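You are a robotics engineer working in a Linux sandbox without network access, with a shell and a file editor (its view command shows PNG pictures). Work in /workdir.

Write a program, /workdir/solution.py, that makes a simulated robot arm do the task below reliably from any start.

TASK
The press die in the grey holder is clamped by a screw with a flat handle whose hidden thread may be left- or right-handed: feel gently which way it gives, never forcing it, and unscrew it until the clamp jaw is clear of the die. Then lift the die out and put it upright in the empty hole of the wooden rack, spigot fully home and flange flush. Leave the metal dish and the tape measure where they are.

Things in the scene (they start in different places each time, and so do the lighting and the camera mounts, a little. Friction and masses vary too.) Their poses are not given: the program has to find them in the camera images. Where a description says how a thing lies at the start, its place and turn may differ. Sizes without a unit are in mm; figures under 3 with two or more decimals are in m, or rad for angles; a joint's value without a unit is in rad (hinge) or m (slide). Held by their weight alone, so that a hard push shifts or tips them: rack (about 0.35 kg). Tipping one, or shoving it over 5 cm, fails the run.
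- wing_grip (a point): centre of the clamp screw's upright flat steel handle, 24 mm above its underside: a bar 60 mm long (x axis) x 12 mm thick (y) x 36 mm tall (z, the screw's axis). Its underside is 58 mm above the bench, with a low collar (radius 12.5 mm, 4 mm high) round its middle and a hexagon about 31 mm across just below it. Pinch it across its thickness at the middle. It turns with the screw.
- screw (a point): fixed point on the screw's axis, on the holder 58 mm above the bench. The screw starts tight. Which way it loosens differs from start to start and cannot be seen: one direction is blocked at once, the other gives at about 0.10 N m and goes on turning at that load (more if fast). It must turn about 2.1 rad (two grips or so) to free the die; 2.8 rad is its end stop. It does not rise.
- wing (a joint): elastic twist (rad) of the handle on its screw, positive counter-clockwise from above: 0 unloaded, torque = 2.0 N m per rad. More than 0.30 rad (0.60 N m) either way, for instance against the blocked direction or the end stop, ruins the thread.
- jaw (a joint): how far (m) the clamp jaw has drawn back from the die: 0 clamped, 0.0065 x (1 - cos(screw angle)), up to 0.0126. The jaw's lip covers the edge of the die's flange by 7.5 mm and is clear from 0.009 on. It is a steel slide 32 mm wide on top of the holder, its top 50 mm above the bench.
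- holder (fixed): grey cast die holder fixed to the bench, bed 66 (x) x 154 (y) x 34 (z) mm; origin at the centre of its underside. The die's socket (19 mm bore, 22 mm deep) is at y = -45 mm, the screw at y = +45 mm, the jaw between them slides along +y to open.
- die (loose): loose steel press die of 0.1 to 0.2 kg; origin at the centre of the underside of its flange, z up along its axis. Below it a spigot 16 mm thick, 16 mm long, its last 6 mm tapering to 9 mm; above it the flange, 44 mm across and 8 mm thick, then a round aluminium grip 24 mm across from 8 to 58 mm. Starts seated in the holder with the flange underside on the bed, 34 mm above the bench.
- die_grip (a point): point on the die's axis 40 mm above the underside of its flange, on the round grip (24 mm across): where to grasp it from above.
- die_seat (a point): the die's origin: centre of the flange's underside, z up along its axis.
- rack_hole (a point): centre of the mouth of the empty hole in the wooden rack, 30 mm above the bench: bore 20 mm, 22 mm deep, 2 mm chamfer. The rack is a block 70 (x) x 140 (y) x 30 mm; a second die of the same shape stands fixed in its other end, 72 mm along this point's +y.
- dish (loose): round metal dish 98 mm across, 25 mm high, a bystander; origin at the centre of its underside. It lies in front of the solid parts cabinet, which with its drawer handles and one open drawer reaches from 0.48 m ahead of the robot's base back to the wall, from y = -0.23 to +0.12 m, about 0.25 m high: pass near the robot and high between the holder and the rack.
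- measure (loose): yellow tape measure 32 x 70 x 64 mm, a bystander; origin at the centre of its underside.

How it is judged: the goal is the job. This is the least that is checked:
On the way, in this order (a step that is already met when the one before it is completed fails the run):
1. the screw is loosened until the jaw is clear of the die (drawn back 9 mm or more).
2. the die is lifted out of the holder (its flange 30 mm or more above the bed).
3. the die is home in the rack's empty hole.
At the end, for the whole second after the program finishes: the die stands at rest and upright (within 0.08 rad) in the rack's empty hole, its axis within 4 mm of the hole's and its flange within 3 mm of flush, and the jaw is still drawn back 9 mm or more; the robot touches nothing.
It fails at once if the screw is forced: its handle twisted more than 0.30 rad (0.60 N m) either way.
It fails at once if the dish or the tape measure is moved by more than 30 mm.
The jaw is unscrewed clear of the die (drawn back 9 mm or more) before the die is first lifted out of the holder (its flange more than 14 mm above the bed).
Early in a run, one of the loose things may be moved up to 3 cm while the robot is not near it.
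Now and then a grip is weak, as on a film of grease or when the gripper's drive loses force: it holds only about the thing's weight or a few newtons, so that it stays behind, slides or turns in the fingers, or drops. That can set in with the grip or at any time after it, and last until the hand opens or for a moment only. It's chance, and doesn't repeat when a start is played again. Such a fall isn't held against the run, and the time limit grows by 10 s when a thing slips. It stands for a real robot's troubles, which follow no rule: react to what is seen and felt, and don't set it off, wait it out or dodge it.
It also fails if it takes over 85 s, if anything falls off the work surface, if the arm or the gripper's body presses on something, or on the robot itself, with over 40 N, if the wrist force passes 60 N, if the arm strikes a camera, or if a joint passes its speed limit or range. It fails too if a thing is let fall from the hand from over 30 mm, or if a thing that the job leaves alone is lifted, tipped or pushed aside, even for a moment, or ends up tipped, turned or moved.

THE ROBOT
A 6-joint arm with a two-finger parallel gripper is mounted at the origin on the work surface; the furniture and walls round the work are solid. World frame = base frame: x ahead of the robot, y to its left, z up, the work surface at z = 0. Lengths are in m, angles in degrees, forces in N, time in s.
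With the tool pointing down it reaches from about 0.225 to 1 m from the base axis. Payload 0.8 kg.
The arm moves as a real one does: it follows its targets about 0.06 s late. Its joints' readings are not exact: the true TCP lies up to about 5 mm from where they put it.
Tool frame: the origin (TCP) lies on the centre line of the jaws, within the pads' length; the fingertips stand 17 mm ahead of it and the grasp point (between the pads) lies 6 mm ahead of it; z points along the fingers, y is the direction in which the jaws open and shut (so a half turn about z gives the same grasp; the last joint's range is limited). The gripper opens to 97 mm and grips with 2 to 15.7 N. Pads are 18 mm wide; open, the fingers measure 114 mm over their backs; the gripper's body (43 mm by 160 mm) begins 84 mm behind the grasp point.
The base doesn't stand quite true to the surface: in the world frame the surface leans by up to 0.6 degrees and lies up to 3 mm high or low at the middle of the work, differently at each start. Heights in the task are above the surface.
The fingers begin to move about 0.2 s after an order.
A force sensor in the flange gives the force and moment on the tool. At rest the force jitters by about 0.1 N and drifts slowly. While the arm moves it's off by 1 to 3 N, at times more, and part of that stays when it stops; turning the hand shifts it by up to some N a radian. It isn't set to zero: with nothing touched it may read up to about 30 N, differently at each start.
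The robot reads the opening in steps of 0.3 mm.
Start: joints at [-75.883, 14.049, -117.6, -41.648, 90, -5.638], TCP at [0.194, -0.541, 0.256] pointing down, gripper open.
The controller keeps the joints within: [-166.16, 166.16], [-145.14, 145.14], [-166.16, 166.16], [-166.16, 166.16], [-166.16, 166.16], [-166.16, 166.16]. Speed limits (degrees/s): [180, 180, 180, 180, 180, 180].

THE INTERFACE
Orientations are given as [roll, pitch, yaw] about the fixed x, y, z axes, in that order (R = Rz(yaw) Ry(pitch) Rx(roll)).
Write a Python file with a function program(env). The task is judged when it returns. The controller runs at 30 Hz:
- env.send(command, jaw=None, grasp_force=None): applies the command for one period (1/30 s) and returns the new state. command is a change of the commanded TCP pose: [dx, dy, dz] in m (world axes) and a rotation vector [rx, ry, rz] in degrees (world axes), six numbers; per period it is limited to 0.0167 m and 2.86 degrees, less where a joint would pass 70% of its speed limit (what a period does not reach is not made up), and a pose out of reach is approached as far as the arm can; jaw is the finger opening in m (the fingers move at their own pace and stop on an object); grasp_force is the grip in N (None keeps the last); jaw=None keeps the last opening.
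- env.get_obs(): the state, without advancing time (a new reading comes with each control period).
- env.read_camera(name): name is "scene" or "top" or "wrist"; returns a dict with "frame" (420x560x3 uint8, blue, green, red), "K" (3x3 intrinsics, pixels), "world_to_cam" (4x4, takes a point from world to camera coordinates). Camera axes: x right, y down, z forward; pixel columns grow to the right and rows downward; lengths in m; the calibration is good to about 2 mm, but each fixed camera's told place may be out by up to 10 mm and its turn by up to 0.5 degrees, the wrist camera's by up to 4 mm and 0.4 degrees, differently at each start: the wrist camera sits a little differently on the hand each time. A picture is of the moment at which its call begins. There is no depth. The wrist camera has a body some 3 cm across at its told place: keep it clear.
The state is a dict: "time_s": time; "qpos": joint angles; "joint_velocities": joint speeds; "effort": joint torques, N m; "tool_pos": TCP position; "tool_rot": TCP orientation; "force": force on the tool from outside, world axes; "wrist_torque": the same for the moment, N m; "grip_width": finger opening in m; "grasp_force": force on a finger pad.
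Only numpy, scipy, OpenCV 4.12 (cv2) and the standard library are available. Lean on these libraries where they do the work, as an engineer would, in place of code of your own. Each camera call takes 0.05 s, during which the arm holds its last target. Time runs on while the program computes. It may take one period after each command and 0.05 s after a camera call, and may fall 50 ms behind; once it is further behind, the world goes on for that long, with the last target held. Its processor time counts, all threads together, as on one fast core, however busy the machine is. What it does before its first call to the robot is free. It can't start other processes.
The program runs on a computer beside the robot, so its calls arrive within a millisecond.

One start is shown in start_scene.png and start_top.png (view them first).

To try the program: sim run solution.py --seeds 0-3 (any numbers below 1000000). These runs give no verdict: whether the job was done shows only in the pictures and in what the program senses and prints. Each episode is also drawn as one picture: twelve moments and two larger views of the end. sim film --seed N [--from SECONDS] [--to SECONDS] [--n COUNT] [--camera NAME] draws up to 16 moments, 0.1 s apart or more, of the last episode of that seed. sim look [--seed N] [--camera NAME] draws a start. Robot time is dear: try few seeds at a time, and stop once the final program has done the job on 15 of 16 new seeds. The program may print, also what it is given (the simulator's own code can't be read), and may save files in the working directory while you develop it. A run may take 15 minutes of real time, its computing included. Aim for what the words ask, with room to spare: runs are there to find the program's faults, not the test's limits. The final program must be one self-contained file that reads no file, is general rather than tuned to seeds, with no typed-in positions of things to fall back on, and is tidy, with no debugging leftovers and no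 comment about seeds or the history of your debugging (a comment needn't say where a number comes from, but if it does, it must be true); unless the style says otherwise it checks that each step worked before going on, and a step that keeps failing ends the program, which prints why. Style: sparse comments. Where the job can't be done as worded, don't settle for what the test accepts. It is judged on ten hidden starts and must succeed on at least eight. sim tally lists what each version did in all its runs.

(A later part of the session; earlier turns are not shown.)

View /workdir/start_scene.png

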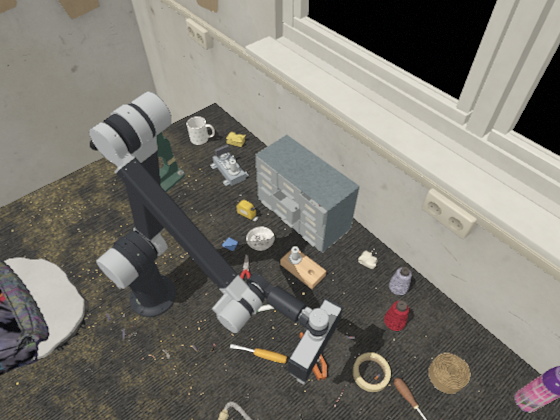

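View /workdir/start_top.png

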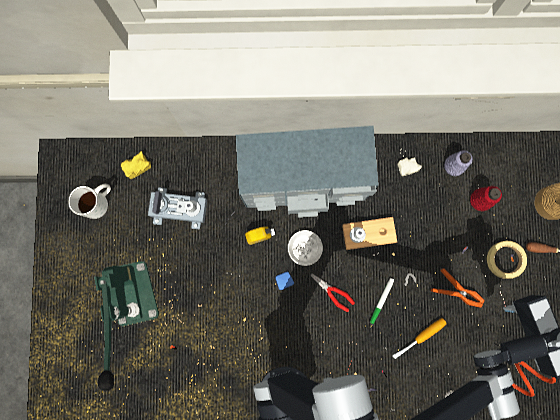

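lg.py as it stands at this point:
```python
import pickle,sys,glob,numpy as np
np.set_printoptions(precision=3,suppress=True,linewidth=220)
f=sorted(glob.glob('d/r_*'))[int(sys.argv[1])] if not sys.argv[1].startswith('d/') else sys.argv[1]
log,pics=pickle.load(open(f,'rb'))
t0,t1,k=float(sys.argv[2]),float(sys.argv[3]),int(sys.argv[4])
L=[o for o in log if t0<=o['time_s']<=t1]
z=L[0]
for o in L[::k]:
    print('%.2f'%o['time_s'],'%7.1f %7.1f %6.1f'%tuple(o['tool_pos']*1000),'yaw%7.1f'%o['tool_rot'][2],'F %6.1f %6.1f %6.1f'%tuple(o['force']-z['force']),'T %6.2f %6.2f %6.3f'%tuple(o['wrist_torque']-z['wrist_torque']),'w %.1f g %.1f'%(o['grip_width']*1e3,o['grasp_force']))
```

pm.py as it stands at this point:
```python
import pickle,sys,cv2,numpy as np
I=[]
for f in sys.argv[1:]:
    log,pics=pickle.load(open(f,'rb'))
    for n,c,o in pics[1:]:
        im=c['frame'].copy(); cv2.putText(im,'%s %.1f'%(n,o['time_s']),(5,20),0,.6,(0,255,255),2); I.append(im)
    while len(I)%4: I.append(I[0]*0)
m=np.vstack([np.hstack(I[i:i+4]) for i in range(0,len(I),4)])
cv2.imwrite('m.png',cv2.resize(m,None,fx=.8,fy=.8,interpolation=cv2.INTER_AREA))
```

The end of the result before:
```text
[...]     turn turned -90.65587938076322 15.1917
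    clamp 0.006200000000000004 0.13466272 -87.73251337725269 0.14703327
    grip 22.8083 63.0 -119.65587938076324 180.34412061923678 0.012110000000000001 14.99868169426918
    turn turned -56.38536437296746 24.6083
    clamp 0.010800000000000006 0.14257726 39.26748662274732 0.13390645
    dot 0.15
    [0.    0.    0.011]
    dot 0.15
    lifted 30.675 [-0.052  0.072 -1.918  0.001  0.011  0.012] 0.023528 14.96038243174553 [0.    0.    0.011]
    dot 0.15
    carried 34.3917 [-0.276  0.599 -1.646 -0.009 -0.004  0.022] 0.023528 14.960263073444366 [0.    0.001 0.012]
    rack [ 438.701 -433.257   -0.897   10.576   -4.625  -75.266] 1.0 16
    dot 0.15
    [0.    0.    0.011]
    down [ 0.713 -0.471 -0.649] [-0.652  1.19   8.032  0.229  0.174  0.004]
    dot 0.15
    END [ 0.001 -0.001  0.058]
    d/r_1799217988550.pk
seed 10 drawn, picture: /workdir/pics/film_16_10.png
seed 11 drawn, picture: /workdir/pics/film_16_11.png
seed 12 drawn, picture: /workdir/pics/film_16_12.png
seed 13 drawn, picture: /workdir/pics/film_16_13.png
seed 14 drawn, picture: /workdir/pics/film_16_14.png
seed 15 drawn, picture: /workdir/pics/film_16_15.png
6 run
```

```bash
cd /workdir; echo s10; python3 lg.py d/r_1799217928092.pk 8.7 12.2 3; echo s12; python3 lg.py d/r_1799217927978.pk 6.5 10.8 3; echo s13; python3 lg.py d/r_1799217874026.pk 3.5 8.4 6;echo s15; python3 lg.py d/r_1799217988550.pk 9.3 13.5 3; python3 pm.py d/r_1799217874026.pk d/r_1799217938606.pk
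```

View /workdir/pics/film_16_13.png

View /workdir/m.png

```text
s10
8.70   595.4   310.9   90.6 yaw  -23.0 F    0.0    0.0    0.0 T   0.00   0.00  0.000 w 40.1 g 0.0
8.80   595.3   310.9   90.6 yaw  -23.0 F   -0.3   -0.2   -0.1 T  -0.01  -0.01  0.012 w 40.1 g 0.0
8.90   595.3   310.9   90.6 yaw  -23.0 F   -0.2   -0.0    0.0 T   0.01  -0.01  0.014 w 40.1 g 0.0
9.00   595.4   310.9   90.6 yaw  -23.0 F   -0.3    0.1   -0.1 T   0.00  -0.00  0.002 w 40.1 g 0.0
9.10   595.3   311.0   90.6 yaw  -23.0 F   -0.4   -0.2   -0.0 T   0.00   0.00  0.010 w 40.1 g 0.0
9.20   595.4   310.9   90.6 yaw  -23.0 F   -0.2    0.0   -0.1 T  -0.00  -0.01  0.013 w 30.8 g 0.0
9.30   595.4   310.9   90.6 yaw  -23.0 F   -0.2   -0.2    0.2 T   0.01  -0.01  0.015 w 16.6 g 0.0
9.40   595.3   310.4   90.5 yaw  -23.0 F   -4.3   -4.0    5.5 T  -0.59   0.79 -0.010 w 12.1 g 15.0
9.50   595.3   310.4   90.5 yaw  -23.0 F   -4.3   -4.0    5.5 T  -0.63   0.76 -0.017 w 12.1 g 15.0
9.60   595.3   310.4   90.5 yaw  -23.0 F   -4.3   -3.9    5.4 T  -0.62   0.76 -0.019 w 12.1 g 15.0
9.70   595.3   310.4   90.5 yaw  -23.0 F   -4.4   -3.8    5.2 T  -0.62   0.76 -0.013 w 12.1 g 15.0
9.80   595.3   310.4   90.5 yaw  -23.0 F   -4.3   -4.1    5.2 T  -0.61   0.76 -0.017 w 12.1 g 15.0
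9.90   595.3   310.4   90.5 yaw  -22.4 F   -3.3   -3.1    6.4 T  -0.52   0.52 -0.043 w 12.1 g 15.0
10.00   595.3   310.4   90.5 yaw  -21.3 F   -3.9   -3.2    6.2 T  -0.55   0.54 -0.060 w 12.1 g 15.0
10.10   595.3   310.4   90.5 yaw  -20.1 F   -4.0   -3.5    6.4 T  -0.56   0.54 -0.077 w 12.1 g 15.0
10.20   595.3   310.4   90.5 yaw  -18.9 F   -3.7   -3.9    6.6 T  -0.64   0.59 -0.088 w 12.1 g 15.0
10.30   595.3   310.3   90.5 yaw  -17.7 F   -3.1   -4.0    8.0 T  -0.65   0.47 -0.095 w 12.1 g 15.0
10.40   595.3   310.3   90.5 yaw  -16.5 F   -2.5   -4.1    8.1 T  -0.72   0.45 -0.117 w 12.1 g 15.0
10.50   595.3   310.2   90.4 yaw  -15.3 F   -3.2   -5.0    7.8 T  -0.75   0.51 -0.133 w 12.1 g 15.0
10.60   595.1   310.2   90.5 yaw  -14.1 F   -0.3   -4.0    4.1 T  -0.57  -0.05 -0.122 w 12.1 g 15.1
10.70   595.1   310.0   90.5 yaw  -12.9 F    0.5   -2.0    1.2 T  -0.23  -0.32 -0.131 w 12.1 g 15.1
10.80   594.9   309.9   90.6 yaw  -11.6 F    4.6    0.0   -4.1 T   0.18  -1.03 -0.124 w 12.1 g 15.1
10.90   594.8   309.8   90.7 yaw  -10.3 F    6.3    0.9   -7.8 T   0.28  -1.38 -0.131 w 12.1 g 15.2
11.00   594.8   309.8   90.7 yaw   -9.4 F    5.4    1.2   -6.9 T   0.20  -1.13 -0.145 w 12.1 g 15.2
11.10   594.7   309.8   90.6 yaw   -9.0 F    5.2    0.7   -6.3 T   0.20  -1.10 -0.149 w 12.1 g 15.3
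11.20   594.8   309.8   90.7 yaw   -8.3 F    5.2    0.7   -6.6 T   0.20  -1.07 -0.153 w 12.1 g 15.3
11.30   594.7   309.8   90.6 yaw   -6.9 F    3.4   -0.7   -5.0 T   0.00  -0.70 -0.154 w 12.5 g 15.5
11.40   594.7   309.8   90.6 yaw   -5.0 F    1.7   -0.9   -3.3 T  -0.14  -0.37 -0.137 w 12.8 g 15.8
11.50   594.6   309.8   90.6 yaw   -2.6 F    0.8   -1.8   -0.9 T  -0.24  -0.20 -0.124 w 13.1 g 16.2
11.60   594.4   309.7   90.6 yaw    0.3 F    1.5   -1.4   -2.6 T  -0.23  -0.30 -0.116 w 13.5 g 16.7
11.70   594.3   309.7   90.6 yaw    0.6 F    1.9   -1.2   -4.2 T  -0.21  -0.43 -0.105 w 13.5 g 16.7
11.80   594.3   309.7   90.7 yaw   -0.4 F    3.2   -0.5   -6.3 T  -0.11  -0.66 -0.098 w 13.5 g 16.4
11.90   594.3   309.7   90.7 yaw   -0.7 F    3.8   -0.4   -8.1 T  -0.07  -0.82 -0.095 w 13.5 g 16.4
12.00   594.2   309.7   90.7 yaw   -0.8 F    4.7   -0.3   -9.6 T  -0.04  -0.96 -0.086 w 13.5 g 16.4
12.10   594.4   310.1   91.9 yaw   -0.7 F    0.7   -0.8   -0.8 T  -0.19  -0.13  0.335 w 22.8 g 0.0
12.20   594.6   310.2   93.0 yaw   -0.7 F    0.7   -0.9   -0.5 T  -0.17  -0.14  0.326 w 36.0 g 0.0
s12
6.51   505.6  -347.4   96.0 yaw  -18.0 F    0.0    0.0    0.0 T   0.00   0.00  0.000 w 40.1 g 0.0
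6.61   505.6  -347.4   96.0 yaw  -18.0 F    0.0    0.2    0.2 T   0.01   0.01  0.001 w 40.1 g 0.0
6.71   505.6  -347.4   96.0 yaw  -18.0 F   -0.0   -0.0    0.5 T   0.00   0.00 -0.011 w 40.1 g 0.0
6.81   505.5  -347.4   96.0 yaw  -18.0 F    0.1    0.1    0.6 T   0.01   0.01  0.004 w 40.1 g 0.0
6.91   505.6  -347.4   96.1 yaw  -18.0 F    0.0    0.3    0.4 T   0.01   0.01 -0.002 w 40.1 g 0.0
7.01   505.6  -347.4   96.1 yaw  -18.0 F    0.3    0.4    0.3 T   0.01   0.02 -0.008 w 30.8 g 0.0
7.11   505.7  -347.4   96.1 yaw  -18.0 F    0.3    0.4    0.3 T  -0.00   0.02 -0.005 w 16.6 g 0.0
7.21   505.5  -347.8   96.2 yaw  -18.0 F    0.5   -1.6   -1.8 T  -0.36  -0.14  0.007 w 12.1 g 15.0
7.31   505.5  -347.8   96.2 yaw  -18.0 F    0.6   -1.6   -1.8 T  -0.40  -0.12  0.002 w 12.1 g 15.0
7.41   505.5  -347.8   96.2 yaw  -18.0 F    0.6   -1.6   -1.6 T  -0.37  -0.14  0.008 w 12.1 g 15.0
7.51   505.5  -347.8   96.2 yaw  -18.0 F    0.7   -1.7   -1.7 T  -0.38  -0.14 -0.000 w 12.1 g 15.0
7.61   505.5  -347.8   96.2 yaw  -18.0 F    0.5   -1.8   -1.9 T  -0.38  -0.14 -0.000 w 12.1 g 15.0
7.71   505.5  -347.8   96.2 yaw  -17.3 F    0.7   -1.8   -1.5 T  -0.37  -0.14 -0.036 w 12.1 g 15.0
7.81   505.5  -347.8   96.2 yaw  -16.1 F    0.7   -1.2   -1.7 T  -0.39  -0.14 -0.087 w 12.1 g 15.0
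7.91   505.5  -347.8   96.2 yaw  -14.9 F    0.7   -2.0   -1.6 T  -0.39  -0.12 -0.149 w 12.1 g 15.0
8.01   505.5  -347.8   96.2 yaw  -13.7 F    1.0   -2.0   -1.6 T  -0.40  -0.11 -0.172 w 12.1 g 15.0
8.11   505.5  -347.8   96.2 yaw  -12.4 F    0.1   -2.1   -1.8 T  -0.50  -0.04 -0.178 w 12.1 g 15.0
8.21   505.5  -347.8   96.2 yaw  -11.2 F    0.4   -1.9   -2.1 T  -0.60   0.01 -0.207 w 12.1 g 15.0
8.31   505.5  -347.8   96.2 yaw  -10.0 F    0.0   -3.1   -1.7 T  -0.63   0.04 -0.219 w 12.1 g 15.0
8.41   505.5  -347.8   96.2 yaw   -8.9 F    0.0   -3.3   -1.6 T  -0.72   0.10 -0.242 w 12.1 g 15.0
8.51   505.5  -347.8   96.2 yaw   -9.2 F   -0.1   -3.2   -2.0 T  -0.78   0.15 -0.210 w 12.1 g 15.0
8.61   505.5  -347.7   96.1 yaw  -11.3 F   -0.8   -3.5   -2.4 T  -0.78   0.12 -0.085 w 12.1 g 15.0
8.71   505.5  -347.8   96.2 yaw  -14.0 F   -0.5   -3.7   -2.4 T  -0.75   0.15  0.021 w 12.1 g 15.0
8.81   505.5  -347.7   96.2 yaw  -16.3 F   -0.5   -3.0   -1.6 T  -0.73   0.11  0.100 w 12.1 g 15.0
8.91   505.5  -347.7   96.2 yaw  -17.6 F   -1.0   -3.3   -1.7 T  -0.75   0.13  0.123 w 12.1 g 15.0
9.01   505.5  -347.7   96.2 yaw  -17.9 F   -1.0   -3.5   -1.7 T  -0.78   0.18  0.120 w 12.1 g 15.0
9.11   505.5  -347.7   96.2 yaw  -18.1 F   -1.0   -3.5   -1.6 T  -0.80   0.21  0.120 w 12.1 g 15.0
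9.21   505.5  -347.7   96.2 yaw  -18.8 F   -1.2   -3.8   -1.3 T  -0.82   0.22  0.115 w 12.1 g 15.0
9.31   505.6  -347.7   96.2 yaw  -20.0 F   -0.9   -3.6   -1.7 T  -0.83   0.26  0.138 w 12.1 g 15.0
9.41   505.6  -347.7   96.2 yaw  -21.2 F   -1.9   -3.8   -1.9 T  -0.84   0.27  0.167 w 12.1 g 15.0
9.51   505.6  -347.7   96.2 yaw  -22.4 F   -1.5   -4.2   -1.7 T  -0.82   0.29  0.166 w 12.1 g 15.0
9.61   505.6  -347.7   96.2 yaw  -23.6 F   -1.1   -3.6   -1.5 T  -0.84   0.30  0.221 w 12.1 g 15.0
9.71   505.6  -347.6   96.1 yaw  -24.8 F   -1.6   -3.7   -1.8 T  -0.81   0.28  0.258 w 12.1 g 15.0
9.81   505.6  -347.6   96.2 yaw  -26.0 F   -1.4   -3.2   -1.9 T  -0.78   0.28  0.298 w 12.1 g 15.0
9.91   505.7  -347.6   96.2 yaw  -27.1 F   -1.3   -3.6   -1.8 T  -0.74   0.25  0.323 w 12.1 g 15.0
10.01   505.7  -347.6   96.2 yaw  -28.3 F   -1.4   -2.7   -1.4 T  -0.74   0.25  0.389 w 12.1 g 15.0
10.11   505.7  -347.6   96.2 yaw  -27.9 F   -1.5   -3.0   -2.1 T  -0.74   0.25  0.364 w 12.1 g 15.0
10.21   505.7  -347.6   96.2 yaw  -25.8 F   -1.3   -3.2   -1.7 T  -0.74   0.29  0.256 w 12.1 g 15.0
10.31   505.7  -347.6   96.2 yaw  -23.0 F   -0.5   -3.7   -1.8 T  -0.77   0.31  0.110 w 12.1 g 15.0
10.41   505.6  -347.6   96.2 yaw  -20.4 F   -1.9   -3.4   -1.1 T  -0.84   0.35  0.024 w 12.1 g 15.0
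10.51   505.6  -347.6   96.2 yaw  -18.6 F   -2.2   -4.2   -1.5 T  -0.92   0.39 -0.053 w 12.1 g 15.0
10.61   505.6  -347.6   96.2 yaw  -18.1 F   -2.2   -4.2   -1.5 T  -0.94   0.41 -0.072 w 12.1 g 15.0
10.71   505.6  -347.6   96.2 yaw  -18.1 F   -2.2   -4.3   -1.4 T  -0.93   0.41 -0.067 w 12.1 g 15.0
s13
3.51   427.8  -303.5  180.9 yaw  -32.9 F    0.0    0.0    0.0 T   0.00   0.00  0.000 w 96.5 g 0.0
3.71   427.9  -303.4  180.9 yaw  -18.8 F    0.0   -1.0   -1.4 T  -0.08   0.01 -0.152 w 96.5 g 0.0
3.91   428.0  -303.4  180.9 yaw   -4.2 F    1.5   -2.2    0.1 T  -0.15   0.05 -0.210 w 96.5 g 0.0
4.11   428.0  -303.3  180.9 yaw    4.3 F    2.1   -2.4   -0.9 T  -0.20   0.05 -0.212 w 96.5 g 0.0
4.31   428.0  -303.3  180.9 yaw    5.0 F    2.3   -2.5   -0.4 T  -0.21   0.05 -0.223 w 96.5 g 0.0
4.67   428.1  -303.1  180.0 yaw    4.3 F    1.7   -2.5   -0.6 T  -0.24   0.06 -0.223 w 96.5 g 0.0
4.87   443.7  -299.3  171.7 yaw   -6.2 F    0.2   -1.1   -1.1 T  -0.16   0.05 -0.213 w 87.5 g 0.0
5.07   473.4  -297.1  163.6 yaw  -21.1 F    0.1   -2.3   -1.1 T  -0.07  -0.00 -0.144 w 58.5 g 0.0
5.27   490.7  -295.6  158.7 yaw  -29.6 F    0.9   -0.2   -0.4 T  -0.01  -0.03 -0.057 w 40.5 g 0.0
5.47   492.5  -296.3  159.6 yaw  -30.0 F    0.6   -0.5   -0.7 T  -0.04  -0.02 -0.048 w 40.1 g 0.0
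5.67   495.4  -297.9  154.2 yaw  -30.0 F    0.6   -0.8   -0.7 T  -0.01   0.00 -0.050 w 40.1 g 0.0
5.87   501.7  -302.1  145.5 yaw  -30.1 F   -2.1  -12.4   27.8 T   1.02  -0.59 -0.327 w 40.1 g 0.0
6.07   495.4  -299.0  148.3 yaw  -30.2 F   -0.8   -5.6   -2.0 T  -0.52   0.25 -0.084 w 40.1 g 0.0
6.27   493.7  -296.8  159.7 yaw  -30.0 F    1.8   -0.6   -1.0 T  -0.03  -0.02 -0.061 w 40.1 g 0.0
6.47   475.7  -295.5  172.5 yaw  -29.7 F    1.7   -1.0   -1.3 T  -0.02  -0.02 -0.059 w 40.1 g 0.0
6.67   446.9  -295.7  187.1 yaw  -29.8 F    1.0   -1.2   -1.7 T  -0.02   0.01 -0.050 w 40.1 g 0.0
6.87   436.0  -296.4  192.1 yaw  -30.0 F    1.0   -1.5   -1.1 T  -0.02   0.00 -0.050 w 40.1 g 0.0
7.12   435.9  -296.6  192.1 yaw  -30.0 F    1.4   -1.2   -0.8 T  -0.02  -0.00 -0.059 w 40.1 g 0.0
7.32   443.7  -296.8  184.4 yaw  -30.3 F   -0.5   -1.4   -0.7 T  -0.02   0.03 -0.042 w 40.1 g 0.0
7.52   473.9  -297.9  169.8 yaw  -30.2 F    0.6   -1.1    0.2 T  -0.03  -0.01 -0.034 w 40.1 g 0.0
7.72   493.4  -297.6  161.1 yaw  -30.0 F    1.4   -0.7   -0.5 T  -0.03  -0.04 -0.055 w 40.1 g 0.0
7.92   494.5  -297.5  161.3 yaw  -30.0 F    1.1   -1.1   -0.6 T  -0.01   0.00 -0.048 w 40.1 g 0.0
8.12   497.4  -299.4  156.4 yaw  -30.0 F    0.2   -1.0   -0.3 T   0.01   0.01 -0.043 w 40.1 g 0.0
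s15
9.32   438.4   310.2   92.1 yaw  -29.0 F    0.0    0.0    0.0 T   0.00   0.00  0.000 w 12.1 g 15.0
9.43   438.4   310.2   92.1 yaw  -29.0 F   -0.3    0.2    0.0 T   0.00  -0.01 -0.000 w 12.1 g 15.0
9.53   438.4   310.2   92.1 yaw  -29.0 F   -0.2    0.1    0.3 T   0.00  -0.01  0.005 w 12.1 g 15.0
9.62   438.4   310.2   92.0 yaw  -29.0 F   -0.1    0.2    0.3 T   0.00  -0.01  0.001 w 12.1 g 15.0
9.72   438.4   310.2   92.1 yaw  -28.7 F   -0.4    0.1    0.2 T  -0.00  -0.03 -0.031 w 12.1 g 15.0
9.82   438.4   310.1   92.0 yaw  -27.6 F    1.1    0.7    0.7 T   0.10  -0.24 -0.046 w 12.1 g 15.0
9.93   438.4   310.1   92.1 yaw  -26.4 F    0.9    1.1    0.8 T   0.09  -0.23 -0.083 w 12.1 g 15.0
10.03   438.3   310.1   92.0 yaw  -25.2 F    1.0    0.7    1.2 T   0.04  -0.20 -0.084 w 12.1 g 15.0
10.12   438.2   310.0   92.1 yaw  -24.0 F    2.7    1.5   -4.5 T   0.29  -0.76 -0.094 w 12.1 g 15.0
10.22   438.1   309.9   92.2 yaw  -22.7 F    6.1    2.9  -10.1 T   0.57  -1.34 -0.112 w 12.1 g 15.0
10.32   438.0   309.7   92.3 yaw  -21.5 F    7.0    5.3  -15.5 T   1.08  -1.60 -0.143 w 12.1 g 15.0
10.43   438.0   309.7   92.3 yaw  -20.3 F    7.8    5.9  -17.9 T   1.17  -1.63 -0.162 w 12.1 g 15.1
10.53   438.0   309.6   92.3 yaw  -19.0 F    8.0    6.5  -17.7 T   1.33  -1.76 -0.188 w 12.1 g 15.1
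10.62   438.0   309.5   92.3 yaw  -17.9 F    7.4    6.3  -17.8 T   1.30  -1.63 -0.224 w 12.1 g 15.1
10.72   438.0   309.5   92.3 yaw  -16.7 F    7.3    6.1  -17.0 T   1.23  -1.55 -0.242 w 12.1 g 15.1
10.82   438.0   309.5   92.3 yaw  -15.5 F    5.8    5.9  -17.4 T   1.15  -1.36 -0.255 w 12.1 g 15.2
10.93   438.0   309.4   92.3 yaw  -15.7 F    7.1    6.4  -18.6 T   1.27  -1.50 -0.242 w 12.1 g 15.1
11.03   438.0   309.4   92.3 yaw  -17.5 F    6.6    7.2  -19.6 T   1.32  -1.51 -0.204 w 12.1 g 15.1
11.12   438.0   309.5   92.3 yaw  -20.0 F    6.9    6.9  -19.5 T   1.34  -1.55 -0.122 w 12.1 g 15.0
11.22   438.0   309.5   92.3 yaw  -22.8 F    7.8    7.4  -19.3 T   1.40  -1.60 -0.053 w 12.1 g 15.0
11.32   438.0   309.6   92.3 yaw  -25.5 F    8.6    7.6  -20.2 T   1.50  -1.71  0.018 w 12.1 g 15.0
11.43   438.0   309.6   92.3 yaw  -27.6 F    9.6    8.3  -20.9 T   1.58  -1.77  0.057 w 12.1 g 15.0
11.53   438.0   309.7   92.3 yaw  -28.6 F    9.7    8.3  -21.0 T   1.60  -1.83  0.077 w 12.1 g 15.0
11.62   438.0   309.6   92.3 yaw  -28.7 F    9.7    8.5  -20.9 T   1.62  -1.84  0.086 w 12.1 g 15.0
11.72   438.0   309.7   92.4 yaw  -28.8 F    9.3    8.2  -21.5 T   1.61  -1.79  0.089 w 12.1 g 15.0
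11.82   438.0   309.7   92.3 yaw  -29.5 F    9.1    8.4  -22.5 T   1.59  -1.70  0.094 w 12.1 g 15.0
11.93   438.0   309.7   92.4 yaw  -30.6 F    8.3    8.0  -24.2 T   1.56  -1.65  0.116 w 12.1 g 15.0
12.03   438.0   309.8   92.4 yaw  -31.8 F    7.6    8.2  -25.0 T   1.50  -1.55  0.124 w 12.1 g 15.0
12.12   438.1   309.8   92.4 yaw  -33.0 F    5.8    6.4  -22.1 T   1.26  -1.13  0.117 w 12.1 g 15.0
12.22   438.4   310.0   92.2 yaw  -34.4 F   -0.1    2.9   -8.9 T   0.55   0.12  0.103 w 12.1 g 15.0
12.32   438.5   310.1   92.1 yaw  -35.6 F   -4.2    1.3   -0.9 T   0.12   0.88  0.099 w 12.1 g 15.0
12.43   438.5   310.1   92.1 yaw  -36.8 F   -3.4    1.6   -1.1 T   0.12   0.89  0.107 w 12.1 g 15.0
12.53   438.5   310.1   92.1 yaw  -38.0 F   -3.0    1.1   -1.7 T   0.18   0.82  0.088 w 12.1 g 15.0
12.62   438.5   310.0   92.1 yaw  -39.2 F   -2.2    2.1   -2.2 T   0.31   0.60  0.075 w 12.1 g 15.0
12.72   438.5   310.1   92.1 yaw  -40.4 F   -1.0    2.5   -2.4 T   0.36   0.55  0.087 w 12.1 g 15.0
12.82   438.5   310.1   92.1 yaw  -41.6 F   -0.9    2.8   -3.0 T   0.38   0.51  0.083 w 12.1 g 15.0
12.93   438.4   310.1   92.1 yaw  -42.6 F   -0.8    2.7   -2.7 T   0.41   0.45  0.089 w 12.1 g 15.0
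13.03   438.4   310.1   92.1 yaw  -43.0 F   -1.0    3.2   -1.9 T   0.43   0.41  0.082 w 12.1 g 15.0
13.12   438.4   310.1   92.1 yaw  -43.8 F   -1.2    3.1   -2.3 T   0.46   0.36  0.092 w 12.1 g 15.0
13.22   438.4   310.1   92.1 yaw  -45.1 F   -0.0    3.3   -1.8 T   0.47   0.36  0.076 w 12.1 g 15.0
13.32   438.4   310.1   92.1 yaw  -47.0 F   -0.2    2.9   -2.8 T   0.50   0.34  0.073 w 12.1 g 15.0
13.43   438.4   310.1   92.1 yaw  -49.5 F    0.3    3.6   -3.0 T   0.51   0.29  0.092 w 12.1 g 15.0
```

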